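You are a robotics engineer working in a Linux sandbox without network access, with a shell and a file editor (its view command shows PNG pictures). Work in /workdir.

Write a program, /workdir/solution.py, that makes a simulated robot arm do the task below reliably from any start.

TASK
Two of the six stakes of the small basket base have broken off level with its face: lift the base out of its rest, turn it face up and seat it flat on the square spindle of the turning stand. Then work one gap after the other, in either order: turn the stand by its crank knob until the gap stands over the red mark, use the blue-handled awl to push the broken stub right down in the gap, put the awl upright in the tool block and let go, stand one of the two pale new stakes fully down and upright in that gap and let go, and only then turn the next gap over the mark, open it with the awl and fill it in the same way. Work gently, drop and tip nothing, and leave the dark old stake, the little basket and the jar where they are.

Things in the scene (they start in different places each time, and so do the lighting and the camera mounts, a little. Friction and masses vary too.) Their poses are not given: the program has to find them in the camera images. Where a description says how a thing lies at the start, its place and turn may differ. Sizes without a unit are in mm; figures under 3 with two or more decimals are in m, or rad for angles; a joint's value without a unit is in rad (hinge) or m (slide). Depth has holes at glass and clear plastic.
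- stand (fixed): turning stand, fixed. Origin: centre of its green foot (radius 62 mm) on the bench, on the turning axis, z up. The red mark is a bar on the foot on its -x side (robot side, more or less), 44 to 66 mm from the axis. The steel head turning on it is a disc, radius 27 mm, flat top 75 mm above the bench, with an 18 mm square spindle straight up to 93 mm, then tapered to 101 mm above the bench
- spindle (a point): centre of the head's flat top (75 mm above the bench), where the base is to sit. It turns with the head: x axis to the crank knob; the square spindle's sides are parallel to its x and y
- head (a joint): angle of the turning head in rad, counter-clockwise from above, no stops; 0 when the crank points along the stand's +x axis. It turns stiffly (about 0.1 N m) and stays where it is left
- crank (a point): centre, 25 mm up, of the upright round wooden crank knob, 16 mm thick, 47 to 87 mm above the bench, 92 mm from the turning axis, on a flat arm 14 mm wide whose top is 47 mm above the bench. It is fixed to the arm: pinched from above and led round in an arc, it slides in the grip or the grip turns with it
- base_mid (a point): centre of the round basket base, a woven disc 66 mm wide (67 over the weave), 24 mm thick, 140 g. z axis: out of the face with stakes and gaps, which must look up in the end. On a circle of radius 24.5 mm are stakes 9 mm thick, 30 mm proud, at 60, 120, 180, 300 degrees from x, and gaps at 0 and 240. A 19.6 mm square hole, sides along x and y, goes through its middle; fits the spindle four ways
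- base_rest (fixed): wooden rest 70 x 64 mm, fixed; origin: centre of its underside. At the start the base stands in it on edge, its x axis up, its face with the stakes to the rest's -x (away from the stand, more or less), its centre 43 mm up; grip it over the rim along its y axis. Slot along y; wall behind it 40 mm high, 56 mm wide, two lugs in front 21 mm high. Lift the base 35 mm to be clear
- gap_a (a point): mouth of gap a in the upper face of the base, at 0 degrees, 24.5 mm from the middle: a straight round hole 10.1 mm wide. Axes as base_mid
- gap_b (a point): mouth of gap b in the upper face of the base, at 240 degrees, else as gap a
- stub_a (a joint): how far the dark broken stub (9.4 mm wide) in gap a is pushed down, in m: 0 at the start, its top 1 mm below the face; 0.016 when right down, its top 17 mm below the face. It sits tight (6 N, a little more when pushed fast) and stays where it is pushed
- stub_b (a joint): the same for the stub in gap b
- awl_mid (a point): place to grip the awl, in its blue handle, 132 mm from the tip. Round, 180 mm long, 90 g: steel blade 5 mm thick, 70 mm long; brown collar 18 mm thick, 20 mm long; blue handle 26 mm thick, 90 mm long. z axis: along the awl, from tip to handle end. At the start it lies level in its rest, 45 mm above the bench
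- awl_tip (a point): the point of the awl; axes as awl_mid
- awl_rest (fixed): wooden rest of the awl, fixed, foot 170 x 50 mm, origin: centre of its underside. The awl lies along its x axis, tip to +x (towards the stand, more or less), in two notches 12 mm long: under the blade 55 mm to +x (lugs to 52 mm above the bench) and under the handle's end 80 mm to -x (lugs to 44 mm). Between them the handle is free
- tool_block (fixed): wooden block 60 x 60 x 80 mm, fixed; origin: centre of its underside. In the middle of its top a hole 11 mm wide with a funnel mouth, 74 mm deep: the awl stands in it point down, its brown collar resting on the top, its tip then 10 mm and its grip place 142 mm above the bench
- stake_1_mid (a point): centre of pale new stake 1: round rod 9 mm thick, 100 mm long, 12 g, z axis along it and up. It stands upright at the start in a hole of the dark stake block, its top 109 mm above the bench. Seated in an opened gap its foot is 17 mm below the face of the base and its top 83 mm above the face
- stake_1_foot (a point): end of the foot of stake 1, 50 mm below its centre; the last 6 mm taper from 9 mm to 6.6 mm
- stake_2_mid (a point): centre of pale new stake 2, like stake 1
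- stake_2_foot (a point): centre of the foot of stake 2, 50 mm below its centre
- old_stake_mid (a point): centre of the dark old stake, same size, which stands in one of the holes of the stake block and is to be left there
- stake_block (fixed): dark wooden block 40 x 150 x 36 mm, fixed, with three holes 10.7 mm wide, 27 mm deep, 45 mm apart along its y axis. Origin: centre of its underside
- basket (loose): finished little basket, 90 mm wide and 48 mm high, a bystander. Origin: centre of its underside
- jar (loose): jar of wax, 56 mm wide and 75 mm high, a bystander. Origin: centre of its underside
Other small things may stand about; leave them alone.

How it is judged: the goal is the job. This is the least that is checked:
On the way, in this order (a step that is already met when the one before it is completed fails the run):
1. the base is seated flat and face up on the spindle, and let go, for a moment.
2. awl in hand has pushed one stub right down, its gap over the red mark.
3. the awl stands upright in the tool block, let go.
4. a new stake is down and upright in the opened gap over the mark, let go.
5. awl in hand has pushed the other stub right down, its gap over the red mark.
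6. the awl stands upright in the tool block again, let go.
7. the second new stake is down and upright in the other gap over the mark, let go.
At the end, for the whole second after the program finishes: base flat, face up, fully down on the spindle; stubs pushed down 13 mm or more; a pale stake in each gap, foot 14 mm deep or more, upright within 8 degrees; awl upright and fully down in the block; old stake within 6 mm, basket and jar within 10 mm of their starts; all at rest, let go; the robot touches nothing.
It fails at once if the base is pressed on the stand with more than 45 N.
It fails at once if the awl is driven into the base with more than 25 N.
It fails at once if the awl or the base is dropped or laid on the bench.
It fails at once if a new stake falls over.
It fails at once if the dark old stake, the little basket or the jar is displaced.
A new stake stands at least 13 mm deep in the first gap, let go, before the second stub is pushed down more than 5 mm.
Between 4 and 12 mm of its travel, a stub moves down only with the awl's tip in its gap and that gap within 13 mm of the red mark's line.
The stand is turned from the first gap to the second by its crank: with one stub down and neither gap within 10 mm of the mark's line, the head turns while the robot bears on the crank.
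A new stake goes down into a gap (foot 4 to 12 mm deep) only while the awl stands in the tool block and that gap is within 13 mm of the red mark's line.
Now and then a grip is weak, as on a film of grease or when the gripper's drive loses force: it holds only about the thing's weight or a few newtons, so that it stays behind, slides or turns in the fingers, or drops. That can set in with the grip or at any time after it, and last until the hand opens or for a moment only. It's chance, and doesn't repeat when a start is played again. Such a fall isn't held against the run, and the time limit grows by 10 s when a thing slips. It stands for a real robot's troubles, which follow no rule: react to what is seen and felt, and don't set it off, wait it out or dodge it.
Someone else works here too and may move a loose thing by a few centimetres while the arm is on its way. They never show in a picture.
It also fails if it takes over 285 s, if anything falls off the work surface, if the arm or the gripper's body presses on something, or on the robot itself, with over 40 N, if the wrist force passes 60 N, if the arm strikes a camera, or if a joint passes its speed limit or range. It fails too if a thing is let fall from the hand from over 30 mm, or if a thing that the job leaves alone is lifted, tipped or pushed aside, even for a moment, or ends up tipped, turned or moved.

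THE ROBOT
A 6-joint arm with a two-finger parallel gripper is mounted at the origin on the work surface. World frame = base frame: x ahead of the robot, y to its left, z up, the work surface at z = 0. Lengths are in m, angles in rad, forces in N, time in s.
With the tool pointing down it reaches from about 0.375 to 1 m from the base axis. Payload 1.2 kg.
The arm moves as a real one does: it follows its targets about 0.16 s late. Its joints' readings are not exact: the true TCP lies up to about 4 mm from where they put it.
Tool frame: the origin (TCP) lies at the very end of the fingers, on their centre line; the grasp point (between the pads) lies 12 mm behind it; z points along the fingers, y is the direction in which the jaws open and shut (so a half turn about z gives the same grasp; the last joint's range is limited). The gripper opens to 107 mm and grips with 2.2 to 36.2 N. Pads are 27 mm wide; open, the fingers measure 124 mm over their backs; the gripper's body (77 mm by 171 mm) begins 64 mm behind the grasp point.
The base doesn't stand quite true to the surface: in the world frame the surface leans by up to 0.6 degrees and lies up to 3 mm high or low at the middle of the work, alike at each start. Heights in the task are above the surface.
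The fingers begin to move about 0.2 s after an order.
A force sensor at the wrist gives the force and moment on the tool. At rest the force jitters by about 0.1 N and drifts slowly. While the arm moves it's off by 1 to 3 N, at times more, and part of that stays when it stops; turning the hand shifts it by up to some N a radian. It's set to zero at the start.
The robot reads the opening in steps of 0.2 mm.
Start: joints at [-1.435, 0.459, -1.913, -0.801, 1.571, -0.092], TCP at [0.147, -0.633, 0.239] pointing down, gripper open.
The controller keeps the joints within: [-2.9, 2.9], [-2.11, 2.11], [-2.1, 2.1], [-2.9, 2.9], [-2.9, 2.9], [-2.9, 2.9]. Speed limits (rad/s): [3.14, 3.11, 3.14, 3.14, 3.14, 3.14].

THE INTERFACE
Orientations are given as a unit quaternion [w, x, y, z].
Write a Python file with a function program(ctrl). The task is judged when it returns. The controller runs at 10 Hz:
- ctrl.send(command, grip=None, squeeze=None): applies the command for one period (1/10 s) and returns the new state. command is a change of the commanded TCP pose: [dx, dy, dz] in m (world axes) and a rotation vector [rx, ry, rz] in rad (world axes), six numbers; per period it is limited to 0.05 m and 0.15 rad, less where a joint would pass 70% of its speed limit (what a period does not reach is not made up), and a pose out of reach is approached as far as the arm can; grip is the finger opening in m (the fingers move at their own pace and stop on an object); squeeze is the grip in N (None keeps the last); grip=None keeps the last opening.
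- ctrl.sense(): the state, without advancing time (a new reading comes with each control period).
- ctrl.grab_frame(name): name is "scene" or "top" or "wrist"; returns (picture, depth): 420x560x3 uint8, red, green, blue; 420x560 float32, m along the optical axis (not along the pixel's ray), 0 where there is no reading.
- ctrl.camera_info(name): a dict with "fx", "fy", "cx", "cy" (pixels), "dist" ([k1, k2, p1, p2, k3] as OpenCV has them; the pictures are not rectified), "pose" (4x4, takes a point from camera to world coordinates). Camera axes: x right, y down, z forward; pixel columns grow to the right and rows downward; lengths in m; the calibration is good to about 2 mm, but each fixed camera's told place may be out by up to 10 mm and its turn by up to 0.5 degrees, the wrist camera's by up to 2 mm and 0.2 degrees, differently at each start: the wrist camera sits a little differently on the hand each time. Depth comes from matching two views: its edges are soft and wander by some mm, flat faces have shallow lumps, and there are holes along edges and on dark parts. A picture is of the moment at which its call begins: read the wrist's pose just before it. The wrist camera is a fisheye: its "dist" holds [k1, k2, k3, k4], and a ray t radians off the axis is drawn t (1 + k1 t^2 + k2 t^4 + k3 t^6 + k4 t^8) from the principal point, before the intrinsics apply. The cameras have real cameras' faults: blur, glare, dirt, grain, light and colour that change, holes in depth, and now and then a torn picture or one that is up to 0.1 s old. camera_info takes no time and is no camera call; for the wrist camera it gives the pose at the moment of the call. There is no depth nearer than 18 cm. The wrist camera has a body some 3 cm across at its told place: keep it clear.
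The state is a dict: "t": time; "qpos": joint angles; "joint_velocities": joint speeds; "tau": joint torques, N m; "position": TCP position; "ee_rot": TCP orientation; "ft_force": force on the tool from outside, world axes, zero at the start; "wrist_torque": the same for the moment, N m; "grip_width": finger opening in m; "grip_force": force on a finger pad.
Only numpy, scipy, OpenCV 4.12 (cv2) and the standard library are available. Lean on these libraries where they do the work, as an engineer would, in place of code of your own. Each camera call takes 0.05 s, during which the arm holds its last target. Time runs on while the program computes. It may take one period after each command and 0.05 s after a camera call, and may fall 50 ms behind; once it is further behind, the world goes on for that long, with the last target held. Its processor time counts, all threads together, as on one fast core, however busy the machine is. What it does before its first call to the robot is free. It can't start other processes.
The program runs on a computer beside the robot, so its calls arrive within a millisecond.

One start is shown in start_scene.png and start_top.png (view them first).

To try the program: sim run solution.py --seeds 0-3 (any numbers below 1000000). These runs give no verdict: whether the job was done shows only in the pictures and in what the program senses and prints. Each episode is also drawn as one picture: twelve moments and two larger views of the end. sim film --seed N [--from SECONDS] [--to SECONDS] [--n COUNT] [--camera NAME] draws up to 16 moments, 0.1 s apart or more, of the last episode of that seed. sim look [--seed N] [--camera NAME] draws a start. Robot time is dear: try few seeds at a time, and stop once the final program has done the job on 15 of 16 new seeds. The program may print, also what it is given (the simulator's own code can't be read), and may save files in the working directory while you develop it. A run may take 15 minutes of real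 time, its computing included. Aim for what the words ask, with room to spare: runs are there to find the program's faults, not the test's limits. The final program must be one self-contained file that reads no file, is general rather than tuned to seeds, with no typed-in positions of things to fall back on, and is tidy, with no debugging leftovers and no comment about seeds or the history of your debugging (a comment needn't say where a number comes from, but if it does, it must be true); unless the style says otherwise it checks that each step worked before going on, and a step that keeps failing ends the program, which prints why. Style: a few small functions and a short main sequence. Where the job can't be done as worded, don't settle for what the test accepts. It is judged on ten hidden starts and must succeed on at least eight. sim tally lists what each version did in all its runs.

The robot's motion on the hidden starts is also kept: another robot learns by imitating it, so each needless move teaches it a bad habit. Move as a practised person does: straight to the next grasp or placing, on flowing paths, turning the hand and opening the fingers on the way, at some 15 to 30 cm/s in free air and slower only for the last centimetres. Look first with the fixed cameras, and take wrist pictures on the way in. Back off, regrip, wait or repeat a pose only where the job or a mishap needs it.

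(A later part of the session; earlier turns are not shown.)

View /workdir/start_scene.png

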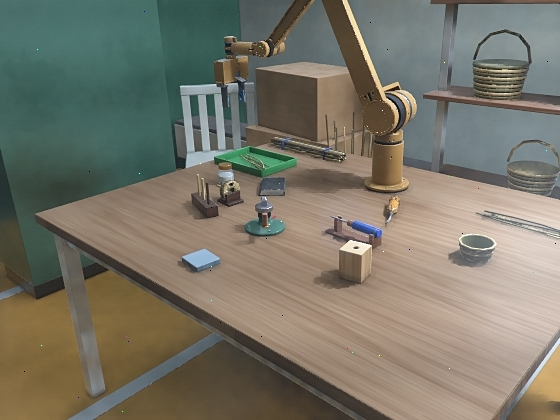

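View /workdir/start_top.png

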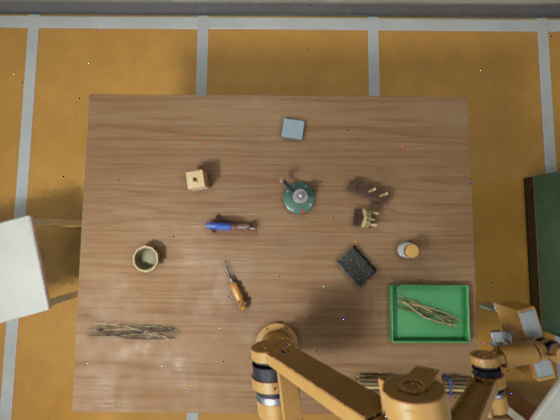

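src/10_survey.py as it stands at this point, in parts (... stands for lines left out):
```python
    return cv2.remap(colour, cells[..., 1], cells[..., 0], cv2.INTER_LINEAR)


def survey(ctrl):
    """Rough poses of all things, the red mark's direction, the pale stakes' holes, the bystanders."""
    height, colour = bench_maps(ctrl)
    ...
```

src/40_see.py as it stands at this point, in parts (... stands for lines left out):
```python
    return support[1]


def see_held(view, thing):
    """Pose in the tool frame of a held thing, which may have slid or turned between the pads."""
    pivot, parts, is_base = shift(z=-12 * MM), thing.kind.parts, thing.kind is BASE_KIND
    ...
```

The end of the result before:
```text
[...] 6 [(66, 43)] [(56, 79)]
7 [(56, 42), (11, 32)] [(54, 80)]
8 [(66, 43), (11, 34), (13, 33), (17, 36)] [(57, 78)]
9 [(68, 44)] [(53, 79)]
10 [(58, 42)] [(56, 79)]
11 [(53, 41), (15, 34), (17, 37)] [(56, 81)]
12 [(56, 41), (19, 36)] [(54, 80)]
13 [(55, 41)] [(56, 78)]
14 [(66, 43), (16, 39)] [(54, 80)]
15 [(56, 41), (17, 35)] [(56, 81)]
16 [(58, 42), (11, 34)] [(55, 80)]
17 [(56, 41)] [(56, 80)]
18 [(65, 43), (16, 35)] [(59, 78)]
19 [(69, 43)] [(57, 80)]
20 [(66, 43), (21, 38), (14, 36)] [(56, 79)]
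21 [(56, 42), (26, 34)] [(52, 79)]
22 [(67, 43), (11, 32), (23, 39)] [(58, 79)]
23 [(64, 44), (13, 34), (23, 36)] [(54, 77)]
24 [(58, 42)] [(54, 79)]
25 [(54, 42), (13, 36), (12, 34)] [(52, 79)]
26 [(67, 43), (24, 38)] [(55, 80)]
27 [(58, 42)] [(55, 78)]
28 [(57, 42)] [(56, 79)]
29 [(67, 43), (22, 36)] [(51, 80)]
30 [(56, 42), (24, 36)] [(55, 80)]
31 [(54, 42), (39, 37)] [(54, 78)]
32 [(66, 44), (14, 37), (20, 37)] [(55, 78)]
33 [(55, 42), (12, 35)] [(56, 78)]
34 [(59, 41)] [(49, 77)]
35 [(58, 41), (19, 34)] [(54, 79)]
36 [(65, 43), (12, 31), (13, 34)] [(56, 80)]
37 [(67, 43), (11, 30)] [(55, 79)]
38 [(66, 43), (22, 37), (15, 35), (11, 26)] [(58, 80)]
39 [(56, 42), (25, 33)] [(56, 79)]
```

```bash
cd /workdir/dev; export OMP_NUM_THREADS=1; python - <<'E'
from ed import *
sub('10_survey.py','leeway = 15 * MM if top > 0.04 else 5 * MM  # the taller things are loose and may be moved','leeway = 15 * MM if top > 0.036 else 5 * MM  # the taller things are loose and may be moved','top + 3 * MM])','top + 8 * MM])')
E
cd ..; python dev/t_survey.py; python dev/t_plan.py | cut -c1-150; cat src/*.py > solution.py; awk 'length>125{print FILENAME":"FNR": "length}' src/*.py | wc -l; python - <<'E'
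import re,ast
s=open('/workdir/solution.py').read(); t=ast.parse(s)
names=set()
for n in ast.walk(t):
    if isinstance(n,(ast.FunctionDef,ast.ClassDef)): names.add(n.name)
    if isinstance(n,ast.Name) and isinstance(n.ctx,ast.Store): names.add(n.id)
    if isinstance(n,ast.Attribute) and isinstance(n.ctx,ast.Store): names.add(n.attr)
    if isinstance(n,ast.arg): names.add(n.arg)
print([n for n in names if len(re.findall(r'\b'+n+r'\b',s))<2])
E
```

```bash
cd /workdir; awk 'length>120{print FILENAME":"FNR":"$0}' src/*.py; cat src/40_see.py | sed -n 125,270p
```

```text
0 0.23s r=0.56 F lean 65 A 4.7 | F 0.9(67,0) F 1.8(59) F 0.2(0) | F 1.7(-119,0) F 0.4(29) F 0.2(0) 0.01
1 0.24s r=0.58 F lean 59 A 2.4 | F 1.0(-62,0) F 1.9(59) F 0.3(7) | F 2.0(119,0) F 0.3(29) F 0.6(7) 0.01
2 0.17s r=0.61 N lean 45 A 7.4 | N 0.2(9,0) N 2.6(50) N 1.6(14) | N 2.9(-120,-29) N 0.7(29) N 2.9(14) 0.01
3 0.25s r=0.70 N lean 45 A 1.5 | N 1.9(100,-14) N 2.6(50) N 0.2(0) | N 1.6(119,0) N 0.7(29) N 0.4(0) 0.01
4 0.19s r=0.56 F lean 65 A 4.4 | F 0.8(65,0) F 1.5(50) F 0.6(7) | F 2.0(119,0) F 0.4(29) F 0.9(14) 0.01
5 0.22s r=0.51 F lean 50 A 9.6 | F 1.5(88,0) F 2.5(65) F 0.3(7) | F 1.3(120,0) F 0.4(29) F 0.4(7) 0.01
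6 0.18s r=0.69 N lean 45 A 2.0 | N 1.5(-73,-14) N 2.3(50) N 1.3(14) | N 1.6(-120,0) N 0.7(29) N 3.5(22) 0.01
7 0.30s r=0.67 N lean 35 A 2.4 | N 0.6(-16,-14) N 2.4(50) N 0.4(7) | N 2.0(-120,-14) N 0.6(29) N 0.8(7) 0.01
8 0.17s r=0.58 F lean 45 A 3.0 | F 0.8(10,0) F 2.4(65) F 0.4(7) | F 1.9(120,0) F 0.3(29) F 0.9(14) 0.01
9 0.21s r=0.55 F lean 75 A 6.0 | F 1.0(73,0) F 1.4(50) F 0.2(0) | F 1.6(-120,0) F 0.4(29) F 0.3(7) 0.01
10 0.07s r=0.55 F lean 54 A 2.1 | F 0.4(29,0) F 2.8(70) F 0.5(7) | F 3.4(-120,0) F 0.4(29) F 0.5(7) 0.01
11 0.08s r=0.55 N lean 70 A 5.9 | F 9.1(-72,0) F 3.0(50) F 2.5(0) | F 1.8(-120,0) F 0.5(29) F 0.4(7) 0.01
12 0.16s r=0.61 N lean 50 A 2.3 | F 9.0(-58,0) F 4.1(65) F 2.4(0) | F 2.8(-120,-29) F 0.4(29) F 0.2(0) 0.01
13 0.13s r=0.60 N lean 45 A 4.0 | N 0.2(7,0) N 3.1(45) N 1.7(14) | N 2.4(-120,-29) N 0.7(29) N 3.3(14) 0.01
14 0.30s r=0.57 F lean 59 A 2.1 | F 0.6(30,0) F 2.2(65) F 0.2(0) | F 1.4(120,0) F 0.4(29) F 0.4(7) 0.01
15 0.20s r=0.64 N lean 54 A 3.3 | N 0.4(-4,0) N 2.8(45) N 0.9(7) | N 1.8(-120,0) N 0.7(29) N 1.4(7) 0.01
16 0.23s r=0.54 F lean 54 A 1.7 | F 0.9(58,0) F 1.5(54) F 0.7(7) | F 2.1(120,-14) F 0.5(29) F 0.8(7) 0.01
17 0.07s r=0.53 N lean 40 A 2.2 | F 10.2(170,0) F 3.4(54) F 2.6(7) | F 2.2(120,0) F 0.4(29) F 0.4(7) 0.01
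18 0.08s r=0.54 F lean 65 A 5.6 | F 1.1(63,0) F 1.9(59) F 0.1(0) | F 1.3(120,0) F 0.4(29) F 0.1(0) 0.01
19 0.28s r=0.58 F lean 59 A 2.5 | F 0.9(43,0) F 2.5(65) F 0.3(7) | F 1.4(120,0) F 0.3(29) F 0.3(7) 0.01
20 0.13s r=0.59 N lean 75 A 6.9 | N 0.8(49,-14) N 8.9(59) N 2.2(22) | N 2.2(-120,-14) N 0.7(29) N 3.3(22) 0.01
21 0.14s r=0.57 F lean 50 A 2.1 | F 0.5(39,0) F 2.3(65) F 0.3(7) | F 1.9(-120,0) F 0.3(29) F 0.4(7) 0.01
22 0.21s r=0.60 N lean 50 A 2.4 | N 0.2(0,0) N 3.2(40) N 1.7(14) | N 5.4(-120,-14) N 0.7(29) N 3.3(14) 0.01
23 0.08s r=0.56 F lean 54 A 5.0 | F 0.2(6,0) F 2.9(70) F 0.1(0) | F 1.5(-120,0) F 0.3(29) F 0.2(0) 0.01
24 0.06s r=0.62 N lean 54 A 8.7 | N 0.3(15,0) N 2.8(50) N 1.3(14) | N 2.1(-120,-29) N 0.8(29) N 2.7(7) 0.01
25 0.08s r=0.55 N lean 40 A 2.5 | F 8.9(-46,0) F 3.1(54) F 2.6(7) | F 1.8(-120,0) F 0.4(29) F 0.4(7) 0.01
26 0.28s r=0.69 N lean 40 A 2.6 | N 1.2(-60,-14) N 2.4(50) N 0.4(0) | N 1.5(-120,0) N 0.7(29) N 0.6(0) 0.01
27 0.25s r=0.59 F lean 50 A 2.0 | F 0.9(18,0) F 2.5(65) F 0.1(0) | F 5.5(120,14) F 0.3(29) F 0.1(0) 0.01
28 0.22s r=0.72 N lean 65 A 4.2 | N 2.0(103,0) N 2.9(50) N 0.4(7) | N 1.3(120,0) N 0.9(29) N 2.1(14) 0.01
29 0.19s r=0.53 F lean 59 A 4.1 | F 1.2(-62,0) F 1.7(54) F 0.3(7) | F 1.4(120,0) F 0.4(29) F 0.4(7) 0.01
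30 0.26s r=0.67 N lean 25 A 3.5 | N 1.5(81,-14) N 2.5(50) N 0.3(7) | N 2.2(120,-29) N 0.7(29) N 0.5(7) 0.01
31 0.25s r=0.59 N lean 45 A 3.5 | N 0.4(-8,-14) N 2.8(50) N 2.2(22) | N 2.3(-120,-29) N 0.7(29) N 3.7(14) 0.01
32 0.21s r=0.63 N lean 35 A 5.9 | N 0.2(13,0) F 9.7(59) F 2.6(7) | F 5.6(-120,-14) F 0.3(29) F 0.3(7) 0.01
33 0.24s r=0.63 N lean 45 A 2.3 | N 0.4(-11,0) N 3.3(45) N 1.0(14) | N 2.1(-120,-14) N 0.7(29) N 1.7(7) 0.01
34 0.16s r=0.50 F lean 59 A 7.0 | F 1.0(93,0) F 1.5(50) F 0.5(7) | F 2.0(120,0) F 0.4(29) F 0.7(7) 0.01
35 0.14s r=0.64 N lean 35 A 4.6 | N 2.7(179,-14) N 2.5(54) N 0.9(7) | F 9.8(120,-29) F 2.2(29) F 2.5(7) 0.01
36 0.25s r=0.62 F lean 59 A 2.8 | F 2.7(69,0) F 2.2(65) F 0.3(7) | F 3.2(-120,0) F 0.5(29) F 0.4(7) 0.01
37 0.26s r=0.61 N lean 35 A 3.6 | N 0.3(-5,0) N 2.6(50) N 1.4(14) | N 2.2(-120,-29) N 0.8(29) N 2.7(7) 0.01
38 0.15s r=0.61 N lean 40 A 1.9 | N 2.3(-67,-29) N 3.5(40) N 1.4(14) | N 2.2(-120,-14) N 0.7(29) N 2.6(7) 0.01
39 0.13s r=0.63 N lean 40 A 3.2 | N 0.2(10,0) N 2.7(45) N 1.0(14) | N 2.0(-120,-14) N 0.6(29) N 1.9(7) 0.01
20
['program']
```

```text
src/00_head.py:164:            apart = np.sqrt(np.maximum(aside, 0) ** 2 + np.maximum(over, 0) ** 2) + np.minimum(np.maximum(aside, over), 0)
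src/10_survey.py:20:    return info, *[np.maximum(np.minimum(a, b), np.minimum(np.maximum(a, b), c)).astype(np.float32) for a, b, c in frames]
src/10_survey.py:141:    ring = colour_at(colour, shift(*place(poses["head"])), apply(turn(2, angles), np.array([[49, 0, 0], [54, 0, 0], [58, 0, 0]])))
src/30_vision.py:18:        for kind, a, b, other in (("b", low[i], low[j], -UP), ("t", high[i], high[j], UP), ("s", low[i], high[i], sides[i - 1])):
src/30_vision.py:80:DARK_PATCH = marking(solid(np.array([[17.5, -5.6], [26.5, -10.6], [26.5, 10.6], [17.5, 5.6]]), 0, 12, use="t", pitch=1.5))
src/30_vision.py:81:DARK_PATCH = Shape([], DARK_PATCH.edges[abs(DARK_PATCH.edges[:, 3]) > 0.5])  # the slanting sides of the patch round a gap
src/30_vision.py:90:FOOT = [moved(rod(4.5, -6, 0, taper=0.73, use=use, pitch=pitch), turn(0, np.pi)) for use, pitch in (("s", 1.5), ("t", 0.65))]
src/30_vision.py:99:    finger = joined(box(-15, 15, half + 0.3, half + 12, -76, 1, use=""), box(-20, 20, half - 1, half + 45, -97, -70, use=""))
src/30_vision.py:140:        return project(view.info, np.vstack([apply(T, e[:, :3] + along * e[:, 3:6]) for e, T in zip(edges, poses_of(x))]))
src/35_bench.py:17:AWL_KIND = Kind("awl", AWL_PARTS, np.vstack([balls([0], [0], [4, 22, 40, 58], 4), balls([0], [0], range(83, 170, 21), 13)]),
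src/35_bench.py:68:            self.head, self.awl_rest, self.rack, self.block = (move @ T for T in (self.head, self.awl_rest, self.rack, self.block))
src/35_bench.py:96:        fixed = {"stand": self.head, "crank": self.head, "seated": self.seated, "base_rest": self.base_rest, "block": self.block,
src/40_see.py:86:    x, support = fit(view, [RACK] + [STAKE] * len(slots), poses, [0.02, 0.02, 4e-4, 0.2, 0.008, 0.008], [0.02, 0.02, 0, 0.09, 0, 0])
src/40_see.py:108:        stakes = [bulk(moved(STAKE, turn(2, s.gap) @ shift(GAP_RADIUS, 0, FACE - GAP_DEPTH))) for s in bench.stakes_in("stand")]
src/40_see.py:145:        found, slipped = trial(gripped(thing.pose, [0, 0, slide, tip, 0, 0]), [across / 2, 1.5e-3, reach, turning, 0.005, 0.01],
src/40_see.py:238:    nearest = sorted(heaps(view, bench, kind), key=lambda points: np.linalg.norm((points.mean(0) - place(thing.pose))[:2]))
src/45_plan.py:51:    return apply(T, np.c_[tuple(grid([-0.0135, 0.0135], [-opening / 2 - 0.008, opening / 2 + 0.008], [0]))])[..., 2].min(-1)
src/45_plan.py:57:    picks = shift(z=max(-(thing.body_at(pose) @ [0, 0, 1, -1]).min(), 0)) @ pose @ grips  # the bench may be seen lower than 0
src/45_plan.py:76:    spins, leans = grid([0] if in_rest else np.arange(12) * 30 * DEG, np.arange(25, 81 if in_rest else 96, 5 if in_rest else 10) * DEG)
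src/45_plan.py:84:        more, q_seat = strain(poses, flipped, bench.posts(bench.base), finger_balls(BASE_KIND.opening), bench.posts(bench.base, "stand"))
src/45_plan.py:102:    poses = shift(z=np.array([0.045, 0, 0, 0, 0, 0, 0, 0.045])) @ crank_arc(bench.head, sweep, yaw, follow, pitch, share)
src/45_plan.py:146:    cost, q = carry(above(bench.mouth(gap) @ upright, 0.045, -GAP_DEPTH, 0.045), flipped, posts, finger_balls(kind.opening), posts)
src/50_arm.py:87:        self.follow(np.vstack([first[1:], (line + bulge)[cost.argmin()]]), [NEAR] * (len(first) - 1) + [FAST] * len(share), opening)
src/50_arm.py:130:            push, depth, aim = force @ axis, (mouth - self.state["position"]) @ axis, (mouth - place(self.target)) @ axis
src/50_arm.py:139:            speed = min(CREEP + 4 * free, NEAR) * np.clip(2 - 2 * push / limit, -0.5, 1.0) * (1.3 if touch is not None else 1)
src/60_job.py:9:SEARCH = [(0, 0), (1, 0), (-1, 0), (2, 0), (-2, 0), (0, 1), (0, -1), (3, 0), (-3, 0)]  # in plays: towards the camera, and across
src/60_job.py:31:    arm.journey(expected @ grip @ shift(z=-STAND_OFF - 0.012 * (thing.where == "block")), bench.posts(), flipped, kind.opening)
src/60_job.py:62:    poses = shift(*(spot * [1, 1, 0] - place(hand @ arm.mount) * [1, 1, 0] - 0.2 * sight + height[:, None] * UP).T) @ hand
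src/60_job.py:101:        cost += socket.cost(np.arctan2(tools[:, 1, 0], tools[:, 0, 0]), choice) + travel(solve(stance_of(start, arm.flipped))[1], q[:, 0])
src/60_job.py:102:        best = (cost + 8 * np.linalg.norm(place(path[:, 0] - start), axis=1) + 8 * np.linalg.norm(aside, axis=1)).argmin()
src/60_job.py:114:        if np.linalg.norm(rotation_between(tools[best], tool)) < 12 * DEG and (slip < 8 * MM or thing.kind is BASE_KIND):
src/60_job.py:141:        if thing.kind is not BASE_KIND and feel.depth < 0.025 and feel.touch is not None:  # it stands on the rim, which shows how far it sticks out
src/60_job.py:165:                     lambda view, hiding: see_stand(view, bench, hiding), lambda yaws, way: 20.0 * (way != bench.way), 0.02, 0, 0.026, 10, 3.5 * MM)
src/60_job.py:177:    arm.journey(shift(z=0.045) @ crank_arc(bench.head, sweep, yaw, follow, pitch, 0.0), bench.posts(), flipped, KNOB_OPENING)
src/60_job.py:203:        either_wrist(arm.flipped, lambda wrist: rod_option(bench, things, gap, wrist, arm.state["qpos"])), things[0].kind.name)
src/60_job.py:213:    return Socket(name, lambda: bench.mouth(gap) @ turn(2, YAWS), see, lambda yaws, _: hidden_cost(bench, gap, yaws), 0.04, 0.054, GAP_DEPTH, force, 2.2 * MM)
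    pivot, parts, is_base = shift(z=-12 * MM), thing.kind.parts, thing.kind is BASE_KIND

    def gripped(start, x):
        swivel = pivot @ turn(1, x[3]) @ turn(0, x[4]) @ turn(2, x[5]) @ inverse(pivot)
        return swivel @ shift(*x[0] * np.cross([0, 1, 0], start[:3, 2]) + [0, x[1], 0]) @ start @ shift(z=x[2])

    def trial(start, spread, reach):
        x, support = fit(view, parts, lambda x: [view.tool @ gripped(start, x)] * len(parts), spread, reach)
        return np.minimum(support, 0.39 + 0.4 * support), gripped(start, x)  # one very clear part makes up for no other

    give, turning = 5e-4 if thing.felt else 2.5e-3, 0.02 if is_base or thing.felt else 0.006
    support, unmoved = trial(thing.pose, [1.5e-3 if is_base else 4e-4, 1.5e-3, give, turning, 0.005, 0.005],
                             [0, 0.003, give, 0, 0, 0])
    merit, pose = support.mean(), unmoved
    slides = [0] if thing.felt else [-0.018, 0] if thing.kind is STAKE_KIND else [-0.018, 0, 0.018]
    tips = np.arange(-4, 5) * 0.14 if support.min() < 0.45 else [-0.07, 0, 0.07] if thing.kind is AWL_KIND else [0]
    sideways = is_base or thing.home[1][2, 2] < 0.7  # it can stay behind across its axis when it is lifted
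    across, reach = 0.012 if is_base else 0.006 if sideways else 0.002, 5e-4 if thing.felt else 0.01
    for slide, tip in zip(*grid(slides, tips)):
        turning = 0.05 if tip != 0 or sideways or thing.felt else 0.01
        found, slipped = trial(gripped(thing.pose, [0, 0, slide, tip, 0, 0]), [across / 2, 1.5e-3, reach, turning, 0.005, 0.01],
                               [across * is_base, 0.002, reach, 2 * turning * (is_base or tip != 0), 0, 0])
        worth = found.mean() - (0.04 if thing.loosened else 0.07)
        if not is_base:  # a rod more likely slides than turns, and hardly does both so that its end stays on one pixel
            turned = np.linalg.norm(rotation_between(thing.pose, slipped))
            ends = project(view.info, place(view.tool @ np.array([unmoved, slipped])))
            worth -= 0.5 * min(turned, 0.3) + (slide != 0 and turned > 0.04 and np.linalg.norm(ends[1] - ends[0]) < 2.5)
        if worth > merit:
            merit, pose = worth, slipped
    demand(merit, 0.25, thing.kind.name)
    return pose


# ---------------------------------------------------------------- finding a thing that has fallen

def guesses(view, bench, kind, points):
    """Poses in which a thing might make a heap of points."""
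    middle = points.mean(0)
    if kind is BASE_KIND:
        x, y, _ = np.linalg.svd((points - middle) * [1, 1, 0], full_matrices=False)[2][0]
        spot = on_bench(view, shift(*middle) @ turn(2, np.arctan2(y, x)))
        face_up, face_down = shift(z=12 * MM), shift(z=0.033) @ turn(1, 224 * DEG) @ turn(2, -30 * DEG)
        on_edge = shift(0.004, 0, 33 * MM) @ turn(1, -np.pi / 2) @ turn(2, np.arange(12) * 30 * DEG)
        return [spot @ turn(2, angle * DEG) @ T for T in (face_up, face_down) for angle in range(0, 360, 20)] + \
               [spot @ turn(2, angle * DEG) @ T for T in on_edge for angle in range(0, 360, 90)]
    axis = np.linalg.svd(points - middle, full_matrices=False)[2][0]
    middle -= 0.35 * kind.width * unit(place(view.info["pose"]) - middle)
    middle[2] = max(middle[2], place(on_bench(view, shift(*middle)))[2] + kind.width / 2)
    rods = [(middle - way * (0.135 if kind is AWL_KIND else 0.05), way) for way in (axis, -axis)]
    if kind is AWL_KIND and middle[2] > FACE + 0.03:  # left leaning in a gap
        tip = place(bench.mouth(min(GAP_ANGLES, key=lambda gap: abs(bench.off_mark(gap))))) - 0.012 * UP
        way = unit(middle - tip)
        rods += [(tip + way * out, way) for out in (-0.004, 0.004, 0.012)]
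    return [shift(*end) @ turn(2, np.arctan2(-y, -x)) @ turn(1, -np.arccos(z)) for end, (x, y, z) in rods]


def fit_loose(view, kind, T, reach):
    """(support, pose) of a thing that lies about where T has it; the fit turns it about its middle."""
    middle = shift(*apply(T, kind.body[:, :3]).mean(0))

    def poses(x):
        return [nudged(middle, x) @ inverse(middle) @ T] * len(kind.parts)

    x, support = fit(view, kind.parts, poses, [0.02, 0.02, 1e-3, 0.2, 0.04, 0.04], [reach, reach, 0, 0.2, 0, 0])
    return support.mean(), poses(x)[0]


def end_width(view, T):
    """Width of a stake at the end at T's origin, as a share of its width further in, judged by its tint."""
    side = unit(np.cross(T[:3, 2], place(view.info["pose"] - T)))
    along, across = np.meshgrid([1.5, 2, 2.5, 3, 7, 8, 9, 10], np.arange(-8, 8.1, 0.5), indexing="ij")
    at = project(view.info, place(T) + (along[..., None] * T[:3, 2] + across[..., None] * side) * MM).astype(np.float32)
    colour = cv2.remap(view.picture, at[..., 0], at[..., 1], cv2.INTER_LINEAR) + 1
    tint = colour[..., 1] / colour[..., 0]
    width = (tint - tint[:, [0, 1, -2, -1]].mean()).sum(1)
    return width[:4].sum() / width[4:].sum()


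def foot_first(view, T):
    """The pose of a lying stake, turned end for end if its taper shows at the other end."""
    return min(T, T @ shift(z=0.1) @ turn(0, np.pi), key=lambda way: end_width(view, way))


def see_loose(view, thing):
    support, pose = fit_loose(view, thing.kind, thing.pose, 0.015)
    demand(support, 0.35, thing.kind.name)
    return foot_first(view, pose) if thing.kind is STAKE_KIND else pose


def heaps(view, bench, kind):
    """Point sets of the thing's colour that stand out from the bench and belong to nothing known."""
    points, u, v = cloud(view.info, view.depth, 2)
    height = points[:, 2] - points[:, :2] @ view.plane[:2] - view.plane[2]
    red, green, blue = view.picture[v, u].T + 1
    tint = blue / np.maximum(red, green) if kind is AWL_KIND else green / red
    near = np.linalg.norm((points - place(view.info["pose"]))[:, :2], axis=1) < 0.3
    odd = near & (height > 3 * MM) & (height < 0.28) & (tint > np.median(tint) * (2.0 if kind is AWL_KIND else 1.04))
    x, y, radius, top = bench.posts().T
    known = (np.hypot(points[odd, :1] - x, points[odd, 1:2] - y) < radius) & (height[odd, None] < top + 3 * MM)
    odd[odd] = ~known.any(1) | (kind is AWL_KIND)
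    mask = np.zeros(view.depth.shape, np.uint8)
    mask[v[odd], u[odd]] = 1
    count, labels = cv2.connectedComponents(cv2.dilate(mask, np.ones((7, 7))))
    sets = [points[odd & (labels[v, u] == label)] for label in range(1, count)]
    return [found for found in sets if len(found) >= 15 and 0.035 < np.linalg.norm(np.ptp(found, axis=0)) < 0.16]


def see_fallen(view, bench, thing):
    """(where, pose) of a lost thing if this view shows it, else None."""
    kind, found = thing.kind, [(0.45, None)]
    holders = [(where, T) for where, T in filter(None, (thing.home, thing.goal))
               if np.linalg.norm(place(thing.pose - T)[:2]) < 0.025 and where != "bench"]
    found += [fit_loose(view, kind, T, 0.008) for _, T in holders]
    nearest = sorted(heaps(view, bench, kind), key=lambda points: np.linalg.norm((points.mean(0) - place(thing.pose))[:2]))
    for points in nearest[:2 if kind is BASE_KIND else 5]:
        for T in guesses(view, bench, kind, points):
            support, pose = fit_loose(view, kind, T, 0.016)
            body = thing.body_at(pose)
            explained = (np.linalg.norm(points[:, None] - body[:, :3], axis=-1) - body[:, 3]).min(1) < 8 * MM
            found.append((support * explained.mean() + 0.2 * (explained.mean() > 0.9), pose))
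    pose = max(found, key=lambda trial: trial[0])[1]
    if pose is not None:
        for where, T in holders:
            if np.linalg.norm(place(pose - T)) < 10 * MM and pose[:3, 2] @ T[:3, 2] > np.cos(6 * DEG):
                return where, pose
        return "bench", foot_first(view, pose) if kind is STAKE_KIND else pose
```

```bash
cd /workdir; export OMP_NUM_THREADS=1; python dev/t_held.py | sed 's/ [0-9.]*s |/|/' > /tmp/h0; python dev/t_plan.py | awk '{$2="";$NF="";print}' > /tmp/p0; cp -r src /tmp/src_before; cd dev; python - <<'E'
from ed import *
sub('00_head.py','''            apart = np.sqrt(np.maximum(aside, 0) ** 2 + np.maximum(over, 0) ** 2) + np.minimum(np.maximum(aside, over), 0)
            least = np.minimum(least, apart)''','''            outside = np.sqrt(np.maximum(aside, 0) ** 2 + np.maximum(over, 0) ** 2)
            least = np.minimum(least, outside + np.minimum(np.maximum(aside, over), 0))''')
sub('10_survey.py','''    return info, *[np.maximum(np.minimum(a, b), np.minimum(np.maximum(a, b), c)).astype(np.float32) for a, b, c in frames]''',
'''    picture, depth = (np.maximum(np.minimum(a, b), np.minimum(np.maximum(a, b), c)) for a, b, c in frames)
    return info, picture.astype(np.float32), depth''')
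cut('10_survey.py','def survey(',None,'''def mark_direction(colour, head):
    """Direction of the red mark from the stand's axis."""
    angles = np.arange(0, 360, 2) * DEG
    ring = colour_at(colour, shift(*place(head)), apply(turn(2, angles), np.outer([49, 54, 58], [1, 0, 0])))
    redness = ((ring[..., 0] - ring[..., 1]) / (ring.sum(-1) + 1)).mean(1)
    redness = 2 * redness - np.roll(redness, 6) - np.roll(redness, -6)
    redness[(np.cos(angles) > 0) | (np.cos(angles - heading(head)) > 0.94)] = -1  # the far side, and the crank
    return angles[redness.argmax()]


def pale_slots(colour, rack):
    """Where along the stake block the two pale stakes stand."""
    holes = [-45, 0, 45]
    patches = [np.c_[tuple(grid(np.arange(-9, 10, 3), y + np.arange(-15, 16, 3), [0]))] for y in holes]
    paleness = np.sort(colour_at(colour, rack, patches)[..., :2].sum(-1), 1)[:, -8:].mean(1)
    return [holes[k] * MM for k in np.argsort(paleness)[1:]]


def survey(ctrl):
    """Rough poses of all things, the red mark's direction, the pale stakes' holes, the bystanders."""
    height, colour = bench_maps(ctrl)
    poses = {name: find_on_map(name, height, colour) for name in TEMPLATES}
    return poses, mark_direction(colour, poses["head"]), pale_slots(colour, poses["rack"]), other_things(height)
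''')
sub('30_vision.py','''        for kind, a, b, other in (("b", low[i], low[j], -UP), ("t", high[i], high[j], UP), ("s", low[i], high[i], sides[i - 1])):
''','''        lines = ("b", low[i], low[j], -UP), ("t", high[i], high[j], UP), ("s", low[i], high[i], sides[i - 1])
        for kind, a, b, other in lines:
''',
'''    finger = joined(box(-15, 15, half + 0.3, half + 12, -76, 1, use=""), box(-20, 20, half - 1, half + 45, -97, -70, use=""))''',
'''    finger = joined(box(-15, 15, half + 0.3, half + 12, -76, 1, use=""),
                    box(-20, 20, half - 1, half + 45, -97, -70, use=""))''',
'''        return project(view.info, np.vstack([apply(T, e[:, :3] + along * e[:, 3:6]) for e, T in zip(edges, poses_of(x))]))''',
'''        points = [apply(T, rows[:, :3] + along * rows[:, 3:6]) for rows, T in zip(edges, poses_of(x))]
        return project(view.info, np.vstack(points))''',
'''NOTHING = Shape(''','''def point(radius, length, taper, **options):
    """The tapered lower end of a rod."""
    return moved(rod(radius, -length, 0, taper=taper, **options), turn(0, np.pi))


def dark_patch():
    """The slanting sides of the dark patch round the gap at 0 degrees."""
    corners = np.array([[17.5, -5.6], [26.5, -10.6], [26.5, 10.6], [17.5, 5.6]])
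    edges = marking(solid(corners, 0, 12, use="t", pitch=1.5)).edges
    return Shape([], edges[abs(edges[:, 3]) > 0.5])


def band(radius, z0, z1):
    """The edges of a band round a rod, on the side that faces the camera."""
    shape = rod(radius, z0, z1, use="bt")
    shape.edges[:, 9:12] = shape.edges[:, 6:9]
    return shape


NOTHING = Shape(''',
'''                point = a + share * (b - a)
                if smooth and kind != "s":
                    point[:2] *= np.hypot(*a[:2]) / np.hypot(*point[:2])
                rows.append([*point * MM,''','''                spot = a + share * (b - a)
                if smooth and kind != "s":
                    spot[:2] *= np.hypot(*a[:2]) / np.hypot(*spot[:2])
                rows.append([*spot * MM,''')
cut('30_vision.py','DARK_PATCH = marking','BASE, STAKE = ','''BASE_PARTS = [joined(rod(33.2, -11.7, 12, use="bt"), marking(box(-9.8, 9.8, -9.8, 9.8, 0, 12, use="t", pitch=2)),
                     dark_patch(), moved(dark_patch(), turn(2, 240 * DEG))),
              joined(*[rod(4.5, 12, 42, *on_circle(a), use="ts", pitch=2) for a in (60, 120, 180, 300)])]
AWL_PARTS = [point(2.4, 7.5, 0.45, use="ts", pitch=0.8),
             joined(rod(2.4, 7.5, 70, use="s", pitch=2), rod(12.6, 90.5, 178, use="s")),
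             joined(rod(8.6, 69.5, 90.5, use="bs"), rod(12.6, 90.5, 178.2, use="bt"), band(13.3, 167, 171.3))]
STAKE_PARTS = [rod(4.5, 12, 100, use="ts", pitch=2),
               joined(rod(4.5, 6, 12, use="s", pitch=1.5), point(4.5, 6, 0.73, use="s", pitch=1.5)),
               point(4.5, 6, 0.73, use="t", pitch=0.65)]
''')
cut('35_bench.py','BASE_KIND = Kind','\n# The fixed things','''AWL_BODY = np.vstack([balls([0], [0], [4, 22, 40, 58], 4), balls([0], [0], range(83, 170, 21), 13)])
BASE_KIND = Kind("base", BASE_PARTS, balls([-15, 15], [-15, 15], [2, 28], 15),
                 width=0.066, gone=0.058, opening=0.09, squeeze=30, hold=0.0)
AWL_KIND = Kind("awl", AWL_PARTS, AWL_BODY, width=0.026, gone=0.012, opening=0.044, squeeze=26, hold=0.129)
STAKE_KIND = Kind("new stake", STAKE_PARTS, balls([0], [0], range(5, 96, 15), 5),
                  width=0.009, gone=0.004, opening=0.024, squeeze=12, hold=0.084)
''')
sub('35_bench.py','''    def register(self, offset):
''','''    def register(self, offset):
        """Take the top camera's offset, as the first wrist picture shows it, out of the rough poses."""
''','''            move = shift(offset[0], offset[1])
            self.head, self.awl_rest, self.rack, self.block = (move @ T for T in (self.head, self.awl_rest, self.rack, self.block))
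''','''            for T in (self.head, self.awl_rest, self.rack, self.block):
                T[:2, 3] += offset[:2]
''','''"base_rest": self.base_rest, "block": self.block,
                 "awl_rest": self.awl_rest, "rack": self.rack, "old_stake"''','''"base_rest": self.base_rest,
                 "block": self.block, "awl_rest": self.awl_rest, "rack": self.rack,
                 "old_stake"''','is rest, rack, block, stand, hand, bench or lost.','is rest, rack (the stake block), block, stand, hand, bench or lost.')
sub('40_see.py','''[0.02, 0.02, 4e-4, 0.2, 0.008, 0.008], [0.02''','''[0.02, 0.02, 4e-4, 0.2, 0.008, 0.008],
                     [0.02''',
'''        stakes = [bulk(moved(STAKE, turn(2, s.gap) @ shift(GAP_RADIUS, 0, FACE - GAP_DEPTH))) for s in bench.stakes_in("stand")]
''','''        stakes = [bulk(moved(STAKE, turn(2, stake.gap) @ shift(GAP_RADIUS, 0, FACE - GAP_DEPTH)))
                  for stake in bench.stakes_in("stand")]
''','''    nearest = sorted(heaps(view, bench, kind), key=lambda points: np.linalg.norm((points.mean(0) - place(thing.pose))[:2]))
''','''    nearest = sorted(heaps(view, bench, kind), key=lambda heap: np.linalg.norm((heap.mean(0) - place(thing.pose))[:2]))
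''','''        return "bench", foot_first(view, pose) if kind is STAKE_KIND else pose
''','''        return "bench", foot_first(view, pose) if kind is STAKE_KIND else pose
    return None
''')
cut('40_see.py','def see_held(','# ---------------------------------------------------------------- finding a thing that has fallen','''def in_grip(pose, x):
    """A held thing's pose, slid by x[:3] (across, along the jaws, along itself) and turned by x[3:] in the pads."""
    pivot = shift(z=-12 * MM)
    swivel = pivot @ turn(1, x[3]) @ turn(0, x[4]) @ turn(2, x[5]) @ inverse(pivot)
    return swivel @ shift(*x[0] * np.cross([0, 1, 0], pose[:3, 2]) + [0, x[1], 0]) @ pose @ shift(z=x[2])


def fit_held(view, parts, start, spread, reach):
    """Support per part and pose in the tool frame; the support levels off, so that one part cannot outweigh the rest."""
    x, support = fit(view, parts, lambda x: [view.tool @ in_grip(start, x)] * len(parts), spread, reach)
    return np.minimum(support, 0.39 + 0.4 * support), in_grip(start, x)


def slips(view, thing, widely):
    """(support, pose, slide tried) for the ways in which a held thing may have slipped."""
    is_base = thing.kind is BASE_KIND
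    slides = [0] if thing.felt else [-0.018, 0] if thing.kind is STAKE_KIND else [-0.018, 0, 0.018]
    tips = np.arange(-4, 5) * 0.14 if widely else [-0.07, 0, 0.07] if thing.kind is AWL_KIND else [0]
    sideways = is_base or thing.home[1][2, 2] < 0.7  # it can stay behind across its axis when it is lifted
    across, along = 0.012 if is_base else 0.006 if sideways else 0.002, 5e-4 if thing.felt else 0.01
    for slide, tip in zip(*grid(slides, tips)):
        turning = 0.05 if tip != 0 or sideways or thing.felt else 0.01
        support, pose = fit_held(view, thing.kind.parts, in_grip(thing.pose, [0, 0, slide, tip, 0, 0]),
                                 [across / 2, 1.5e-3, along, turning, 0.005, 0.01],
                                 [across * is_base, 0.002, along, 2 * turning * (is_base or tip != 0), 0, 0])
        yield support.mean(), pose, slide


def see_held(view, thing):
    """Pose in the tool frame of a held thing; a slip is believed only if it explains the picture clearly better."""
    is_base = thing.kind is BASE_KIND
    give, turning = 5e-4 if thing.felt else 2.5e-3, 0.02 if is_base or thing.felt else 0.006
    support, unmoved = fit_held(view, thing.kind.parts, thing.pose,
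                                [1.5e-3 if is_base else 4e-4, 1.5e-3, give, turning, 0.005, 0.005], [0, 0.003, give, 0, 0, 0])
    merit, pose = support.mean(), unmoved
    for worth, slipped, slide in slips(view, thing, widely=support.min() < 0.45):
        worth -= 0.04 if thing.loosened else 0.07
        if not is_base:  # a rod more likely slides than turns, and hardly does both so that its end stays on one pixel
            turned = np.linalg.norm(rotation_between(thing.pose, slipped))
            before, after = project(view.info, place(view.tool @ np.array([unmoved, slipped])))
            worth -= 0.5 * min(turned, 0.3) + (slide != 0 and turned > 0.04 and np.linalg.norm(after - before) < 2.5)
        if worth > merit:
            merit, pose = worth, slipped
    demand(merit, 0.25, thing.kind.name)
    return pose


''')
sub('40_see.py','''[1.5e-3 if is_base else 4e-4, 1.5e-3, give, turning, 0.005, 0.005], [0, 0.003''','''[1.5e-3 if is_base else 4e-4, 1.5e-3, give, turning, 0.005, 0.005],
                                [0, 0.003''','''the support levels off, so that one part cannot outweigh the rest.''','''the support levels off, so no one part outweighs the rest.''')
sub('45_plan.py','''    return apply(T, np.c_[tuple(grid([-0.0135, 0.0135], [-opening / 2 - 0.008, opening / 2 + 0.008], [0]))])[..., 2].min(-1)''',
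'''    corners = np.c_[tuple(grid([-0.0135, 0.0135], np.array([-1, 1]) * (opening / 2 + 0.008), [0]))]
    return apply(T, corners)[..., 2].min(-1)''',
'''    picks = shift(z=max(-(thing.body_at(pose) @ [0, 0, 1, -1]).min(), 0)) @ pose @ grips  # the bench may be seen lower than 0
''','''    underside = (thing.body_at(pose) @ [0, 0, 1, -1]).min()
    picks = shift(z=max(-underside, 0)) @ pose @ grips  # the arm may see the bench lower than zero
''',
'''    in_rest = bench.base.where == "rest"
    spins, leans = grid([0] if in_rest else np.arange(12) * 30 * DEG, np.arange(25, 81 if in_rest else 96, 5 if in_rest else 10) * DEG)
''','''    if bench.base.where == "rest":
        spins, leans = grid([0], np.arange(25, 81, 5) * DEG)
    else:
        spins, leans = grid(np.arange(12) * 30 * DEG, np.arange(25, 96, 10) * DEG)
''','''finger_balls(BASE_KIND.opening), bench.posts(bench.base, "stand"))''','''finger_balls(BASE_KIND.opening),
                              bench.posts(bench.base, "stand"))''',
'''    poses = shift(z=np.array([0.045, 0, 0, 0, 0, 0, 0, 0.045])) @ crank_arc''','''    lifted = shift(z=np.array([1, 0, 0, 0, 0, 0, 0, 1]) * OVER_KNOB)
    poses = lifted @ crank_arc''','KNOB_GRIP, KNOB_OPENING = 76 * MM, 34 * MM','KNOB_GRIP, KNOB_OPENING, OVER_KNOB = 76 * MM, 34 * MM, 45 * MM',
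'''    cost, q = carry(above(bench.mouth(gap) @ upright, 0.045, -GAP_DEPTH, 0.045), flipped, posts, finger_balls(kind.opening), posts)
''','''    in_and_out = above(bench.mouth(gap) @ upright, 0.045, -GAP_DEPTH, 0.045)
    cost, q = carry(in_and_out, flipped, posts, finger_balls(kind.opening), posts)
''','def plan_base(bench, stance, flipped_now)','def plan_base(bench, tool, flipped_now)','stance_of(stance, flipped))[1]))]','stance_of(tool, flipped))[1]))]',
'def strain_either(poses, flipped, *things)','def strain_either(poses, flipped, *obstacles)','wrist, *things)','wrist, *obstacles)')
sub('50_arm.py','''TURN_RATE, JOINT_RATE = 1.3, 1.7                   # rad/s
SMOOTHING = 4                                      # periods''','''TURN_RATE, JOINT_RATE = 1.3, 1.7  # rad/s
SMOOTHING = 4  # periods''',
'''        self.follow(np.vstack([first[1:], (line + bulge)[cost.argmin()]]), [NEAR] * (len(first) - 1) + [FAST] * len(share), opening)''',
'''        speeds = [NEAR] * (len(first) - 1) + [FAST] * len(share)
        self.follow(np.vstack([first[1:], (line + bulge)[cost.argmin()]]), speeds, opening)''',
'''            push, depth, aim = force @ axis, (mouth - self.state["position"]) @ axis, (mouth - place(self.target)) @ axis
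            aside = force - push * axis
''','''            push, aside = force @ axis, force - force @ axis * axis
            depth, aim = (mouth - self.state["position"]) @ axis, (mouth - place(self.target)) @ axis
''','''            free = max(-aim - 2 * MM, min(aim - min(bottom / 4, 7 * MM), bottom - 2 * MM - aim), 0) * (touch is None)
            speed = min(CREEP + 4 * free, NEAR) * np.clip(2 - 2 * push / limit, -0.5, 1.0) * (1.3 if touch is not None else 1)
''','''            free = max(-aim - 2 * MM, min(aim - min(bottom / 4, 7 * MM), bottom - 2 * MM - aim), 0)
            speed = min(CREEP + 4 * free, NEAR) if touch is None else 1.3 * CREEP
            speed *= np.clip(2 - 2 * push / limit, -0.5, 1.0)
''','''    def step(self, T=None, **grip):
''','''    def step(self, T=None, **grip):
        """Aim at a pose for one period, and keep watch on the grip."""
''','''    def look(self):
''','''    def look(self):
        """A wrist view, as soon as the arm has caught up with its target."""
''')
sub('60_job.py','''SEARCH = [(0, 0), (1, 0), (-1, 0), (2, 0), (-2, 0), (0, 1), (0, -1), (3, 0), (-3, 0)]  # in plays: towards the camera, and across
''','''# Where to feel for a socket, in units of its play: towards the wrist camera, which judges distance worst, and across.
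SEARCH = [(0, 0), (1, 0), (-1, 0), (2, 0), (-2, 0), (0, 1), (0, -1), (3, 0), (-3, 0)]
''','''def take(arm''','''def stand_off(tool, where):
    """The TCP pose from which a thing is looked at, and to which the hand withdraws from it."""
    return tool @ shift(z=-STAND_OFF - 0.012 * (where == "block"))


def take(arm''','''expected @ grip @ shift(z=-STAND_OFF - 0.012 * (thing.where == "block"))''','stand_off(expected @ grip, thing.where)',
'''[arm.target @ shift(z=-STAND_OFF - 0.012 * (where == "block"))]''','[stand_off(arm.target, where)]','''[arm.target @ shift(z=-STAND_OFF)]''','[stand_off(arm.target, thing.where)]',
'''    sight = (hand @ arm.mount)[:, :3, 2] * [1, 1, 0]
    poses = shift(*(spot * [1, 1, 0] - place(hand @ arm.mount) * [1, 1, 0] - 0.2 * sight + height[:, None] * UP).T) @ hand
''','''    x, y, _ = (spot - place(hand @ arm.mount @ shift(z=0.2))).T
    poses = shift(x, y, height) @ hand
''','''    if cost.min() < BARRED:
        arm.journey(poses[cost.argmin()], bench.posts(), opening=0.09)
        return arm.look()
''','''    if cost.min() >= BARRED:
        return None
    arm.journey(poses[cost.argmin()], bench.posts(), opening=0.09)
    return arm.look()
''','''        if thing.kind is not BASE_KIND and feel.depth < 0.025 and feel.touch is not None:  # it stands on the rim, which shows how far it sticks out
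            thing.pose, thing.felt = thing.pose @ shift(z=feel.depth), True
''','''        if thing.kind is not BASE_KIND and feel.depth < 0.025 and feel.touch is not None:
            thing.pose, thing.felt = thing.pose @ shift(z=feel.depth), True  # the rim shows how far it sticks out
''','''        arm.move(*arm.way_out)
''','''        arm.move(*arm.way_out or [arm.target])
''')
cut('60_job.py','def line_up(','def lower(','''def way_in(arm, bench, socket):
    """Which of a socket's mouths to make for with the held thing, the pose to look from, and the wrist solution."""
    thing, mouths = arm.held, socket.mouths()
    choice, side = grid(np.arange(len(mouths)), [-1, 1] if socket.beside else [0])
    tools = mouths[choice] @ inverse(thing.pose)
    jaws = unit(tools[:, :3, 1] * [1, 1, 0])
    aside = (socket.beside * side + abs(side) * (place(bench.head - mouths[choice]) * jaws).sum(1))[:, None] * jaws
    path = np.stack([shift(*(aside * share + UP * socket.height).T) @ tools for share in (1, 0.6, 0.3, 0)]
                    + [shift(z=-socket.bottom) @ tools], 1)
    load = np.vstack([finger_balls(thing.kind.opening), thing.body_at(thing.pose)])
    start = (arm.way_out or [arm.target])[-1]
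    for flipped in (arm.flipped, not arm.flipped):
        cost, q = strain(path, flipped, bench.posts(), load, bench.posts("stand", "seated", "crank", "block"))
        if cost.min() < BARRED:
            cost += socket.cost(np.arctan2(tools[:, 1, 0], tools[:, 0, 0]), choice)
            cost += travel(solve(stance_of(start, arm.flipped))[1], q[:, 0])
            cost += 8 * (np.linalg.norm(place(path[:, 0] - start), axis=1) + np.linalg.norm(aside, axis=1))
            return choice[cost.argmin()], path[cost.argmin(), 0], flipped
    raise Failure(f"the {thing.kind.name} cannot be put in the way it sits in the hand")


def line_up(arm, bench, socket):
    """Bring the held thing near a socket and look at both; returns the TCP pose and the thing's pose at the mouth."""
    thing = arm.held
    for _ in range(4):
        choice, lookout, flipped = way_in(arm, bench, socket)
        thing.goal = socket.name, socket.mouths()[choice] @ shift(z=-socket.bottom)
        arm.journey(lookout, bench.posts(), flipped)
        view = arm.look()
        before, thing.pose = thing.pose, see_held(view, thing)
        slip = np.linalg.norm(place(thing.pose - before))
        thing.slipped, thing.loosened = thing.slipped or slip > 4 * MM, False
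        socket.see(view, bulk(moved(joined(*thing.kind.parts), view.tool @ thing.pose)))
        mouth = socket.mouths()[choice]
        tool = mouth @ inverse(thing.pose)
        if np.linalg.norm(rotation_between(lookout, tool)) < 12 * DEG and (slip < 8 * MM or thing.kind is BASE_KIND):
            break
        arm.way_out = [shift(z=0.015) @ arm.target]  # it sits quite otherwise than was thought: line up anew
    return tool, mouth


''')
cut('60_job.py','# ---------------------------------------------------------------- the steps of the job','def attempt(','''def take_rod(arm, bench, things, gap):
    """Take the awl, or the handiest of some stakes, with a grip that suits a gap."""
    option = either_wrist(arm.flipped, lambda wrist: rod_option(bench, things, gap, wrist, arm.state["qpos"]))
    flipped, (thing, grip) = reachable(option, things[0].kind.name)
    take(arm, bench, thing, grip, flipped)


def spindle_socket(bench):
    return Socket("stand", mouths=lambda: bench.head @ turn(2, np.arange(4) * np.pi / 2) @ SEATED @ shift(z=0.026),
                  see=lambda view, hiding: see_stand(view, bench, hiding), cost=lambda _, way: 20.0 * (way != bench.way),
                  height=0.02, beside=0, bottom=0.026, force=10, play=3.5 * MM)


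def block_socket(bench):
    return Socket("block", mouths=lambda: headed(bench.block, 0) @ shift(z=0.08) @ turn(2, YAWS),
                  see=lambda view, hiding: see_block(view, bench, hiding), cost=lambda *_: 0.0,
                  height=0.025, beside=0, bottom=0.07, force=5, play=7 * MM)


def gap_socket(bench, gap, name, force):
    def see(view, hiding):
        demand(see_stand(view, bench, hiding), 0.42, "seated base")
        if abs(bench.off_mark(gap)) > 20 * DEG:
            raise Failure("the gap does not stand over the red mark")

    return Socket(name, mouths=lambda: bench.mouth(gap) @ turn(2, YAWS), see=see,
                  cost=lambda yaws, _: hidden_cost(bench, gap, yaws),
                  height=0.04, beside=0.054, bottom=GAP_DEPTH, force=force, play=2.2 * MM)


# ---------------------------------------------------------------- the steps of the job

def seat_base(arm, bench):
    """Seat the base on the spindle."""
    if not arm.held:
        find_again(arm, bench, bench.base)
        if bench.base.where == "stand":
            bench.seated = headed(bench.head, heading(bench.base.pose))
            return
        flipped, grip, bench.way, bench.order = plan_base(bench, arm.target, arm.flipped)
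        take(arm, bench, bench.base, grip, flipped)
    mouth = put_in(arm, bench, spindle_socket(bench), lambda feel: feel.stop > 0.02)
    bench.seated = headed(bench.head, heading(mouth))
    release(arm, "stand")


def lead_knob(arm, bench, arc):
    """Follow an arc, yielding to the knob's pull in or out; returns whether the knob stayed between the pads."""
    zero, give = np.median(arm.forces, 0), 0.0
    for T in arc:
        outward = unit(place(T - bench.head) * [1, 1, 0])
        give = np.clip(give + 0.06 * MM * (arm.state["ft_force"] - zero) @ outward, -6 * MM, 6 * MM)
        arm.step(shift(*give * outward) @ T)
        if arm.state["grip_width"] < 0.011:
            return False
    return True


def turn_to_mark(arm, bench, gap):
    """Lead the crank round until a gap stands over the red mark."""
    if abs(bench.off_mark(gap)) < 5 * DEG:
        return
    option = either_wrist(arm.flipped, lambda wrist: crank_option(bench, gap, wrist, arm.state["qpos"]))
    flipped, (sweep, *hand) = reachable(option, "crank")
    arm.journey(shift(z=OVER_KNOB) @ crank_arc(bench.head, sweep, *hand, 0.0), bench.posts(), flipped, KNOB_OPENING)
    see_stand(arm.look(), bench)
    sweep += wrap(bench.off_mark(gap) - sweep)
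    shares = smoothed(np.array([0, abs(sweep) * CRANK_RADIUS / 0.11 + 1e-6]), np.array([[0.0], [1.0]]))[:, 0]
    arc = crank_arc(bench.head, sweep, *hand, np.r_[0, shares, 1])
    arm.move(shift(z=0.03) @ arc[0], arc[0])
    arm.way_out = [shift(z=OVER_KNOB) @ arm.target]
    arm.pinch(0.016, 7, "crank knob")
    held = lead_knob(arm, bench, arc[1:])
    x, y, _ = place(arm.pose() @ shift(z=-0.012) - bench.head)
    arm.fingers(KNOB_OPENING)
    arm.way_out = [shift(z=OVER_KNOB) @ arm.target]
    if not held:  # the knob was left about a pad's width behind the hand
        bench.turn_head(np.arctan2(y, x) - heading(bench.head) - 0.25 * np.sign(sweep), doubt=0.12)
        raise Mishap("the crank knob slipped out of the fingers")
    bench.turn_head(sweep)


def push_stub(arm, bench, gap):
    """Push with the awl, unless it has slipped; returns whether the stub was felt to reach the bottom."""
    socket = gap_socket(bench, gap, "bench", force=12)
    tool, mouth = line_up(arm, bench, socket)
    if bench.awl.slipped or arm.state["grip_force"] < 0.3 * AWL_KIND.squeeze:
        return False
    feel = lower(arm, socket, tool, mouth)
    return feel.firm and (abs(feel.depth - GAP_DEPTH) < 2.5 * MM or feel.depth - feel.touch > GAP_DEPTH - 2.5 * MM)


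def open_gap(arm, bench, gap):
    """Push the stub right down with the awl, and stand the awl in the tool block."""
    if not arm.held:
        find_again(arm, bench, bench.awl)
        if gap in bench.opened and bench.awl.where == "block":
            return
        take_rod(arm, bench, [bench.awl], gap)
    if gap not in bench.opened and push_stub(arm, bench, gap):
        bench.opened.append(gap)
    put_in(arm, bench, block_socket(bench), lambda feel: feel.stop > 0.045)
    release(arm, "block")
    if gap not in bench.opened:
        raise Mishap("the awl slipped in the fingers, or missed, and the stub is not down")


def fill_gap(arm, bench, gap):
    """Stand a new stake in the opened gap."""
    if not arm.held:
        for stake in bench.stakes:
            find_again(arm, bench, stake)
            if stake.where == "stand" and stake.gap == gap:
                return
        take_rod(arm, bench, bench.stakes_in("bench") or bench.stakes_in("rack"), gap)
    stake = arm.held
    stake.gap = gap

    def is_in(feel):
        as_expected = feel.firm and feel.touch > 10 * MM and not stake.slipped
        return as_expected or arm.caught(bench.seated[:3, 2], (bench.seated @ turn(2, gap))[:3, 0])

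    put_in(arm, bench, gap_socket(bench, gap, "stand", force=4), is_in)
    release(arm, "stand")


''')
sub('60_job.py','''def attempt(step, *arguments):
''','''def attempt(step, *arguments):
    """Do a step, and take it up again after a mishap."""
''','''see=lambda view, hiding: see_stand(view, bench, hiding), cost=lambda _, way''','''see=lambda view, hiding: see_stand(view, bench, hiding),
                  cost=lambda _, way''')
E
cd ..;  python dev/t_held.py | sed 's/ [0-9.]*s |/|/' > /tmp/h1; python dev/t_plan.py | awk '{$2="";$NF="";print}' > /tmp/p1; diff /tmp/h0 /tmp/h1 | head; diff /tmp/p0 /tmp/p1 | head; awk 'length>120{print FILENAME":"FNR":"$0}' src/*.py; sed -n 1,75p src/60_job.py
```

```text

# ---------------------------------------------------------------- taking, finding again, putting in

# A place to put a thing in.  mouths(): the thing's possible poses as it enters; see(view, hiding): look at the
# place; cost(yaws, indices): per mouth; height, beside: where the look is taken, above the mouth and beside the
# stand's axis (a rod's end shows badly against the base); bottom: depth when home; force: to press with;
# play: how far off the thing may be and still find its way in.
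Socket = namedtuple("Socket", "name mouths see cost height beside bottom force play")
# Where to feel for a socket, in units of its play: towards the wrist camera, which judges distance worst, and across.
SEARCH = [(0, 0), (1, 0), (-1, 0), (2, 0), (-2, 0), (0, 1), (0, -1), (3, 0), (-3, 0)]


def reachable(choice, what):
    if choice[0] >= BARRED:
        raise Failure(f"no grasp of the {what} is within reach and clear of other things")
    return choice[1:]


def see_thing(view, bench, thing):
    if thing.where == "bench":
        return see_loose(view, thing)
    if thing.where == "rack":
        return see_stake_in_rack(view, bench, thing)
    if thing.where == "block":
        return see_awl_in_block(view, bench)
    return (see_base_in_rest if thing is bench.base else see_awl_in_rest)(view, bench)


def stand_off(tool, where):
    """The TCP pose from which a thing is looked at, and to which the hand withdraws from it."""
    return tool @ shift(z=-STAND_OFF - 0.012 * (where == "block"))


def take(arm, bench, thing, grip, flipped):
    """Go to a thing, look, and close on it with a grip given in its own frame."""
    kind, expected = thing.kind, bench.pose_of(thing)
    arm.journey(stand_off(expected @ grip, thing.where), bench.posts(), flipped, kind.opening)
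    view, thing.home, thing.goal = arm.look(), (thing.where, expected), None
    try:
        pose = see_thing(view, bench, thing)
    except Unseen:
        thing.where, thing.pose, thing.missed = "lost", expected, True
        raise
    if np.linalg.norm(rotation_between(expected, pose)) > 25 * DEG and thing.where == "bench":
        thing.pose = pose
        raise Mishap(f"the {kind.name} lies otherwise than it seemed")
    pick = pose @ grip
    sunk = place(on_bench(view, pick))[2] - finger_tips(pick, kind.opening)
    pick = shift(z=max(sunk + 4 * MM, 0)) @ pick
    arm.move(pick @ shift(z=-0.04), pick)
    if sunk > 0:  # a low thing on the bench: feel for the bench with the fingertips
        arm.press(place(pick), UP, 4 * MM, 3, 5 * MM)
        arm.step(shift(z=0.7 * MM) @ arm.pose())
    arm.way_out = [stand_off(arm.target, thing.where)]
    arm.pinch(kind.width, kind.squeeze, kind.name)
    lift = {"block": 0.1, "rest": 0.06 if thing is bench.base else 0.04}.get(thing.where, 0.055)
    arm.way_out = [shift(*(pose if pose[2, 2] > 0.7 else on_bench(view, pick))[:3, 2] * lift) @ arm.target]
    arm.held, thing.home, thing.missed = thing, (thing.where, pose), False
    thing.where, thing.pose = "hand", inverse(arm.pose()) @ pose
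    thing.loosened = thing.slipped = thing.felt = False


def look_over(arm, bench, spot, height):
    """A view of a spot of the bench from high above, or None if there is no way to get one."""
    yaw, pitch, height = grid(YAWS[::2], np.array([-30, -15, 0, 15]) * DEG, [height, height + 0.07])
    hand = grasp(yaw, pitch)
    x, y, _ = (spot - place(hand @ arm.mount @ shift(z=0.2))).T
    poses = shift(x, y, height) @ hand
    cost, q = strain(poses[:, None], arm.flipped, bench.posts(), finger_balls(0.09), bench.posts())
    cost += travel(arm.state["qpos"], q[:, 0]) + 10 * height + pitch ** 2
    if cost.min() >= BARRED:
        return None
    arm.journey(poses[cost.argmin()], bench.posts(), opening=0.09)
    return arm.look()
```

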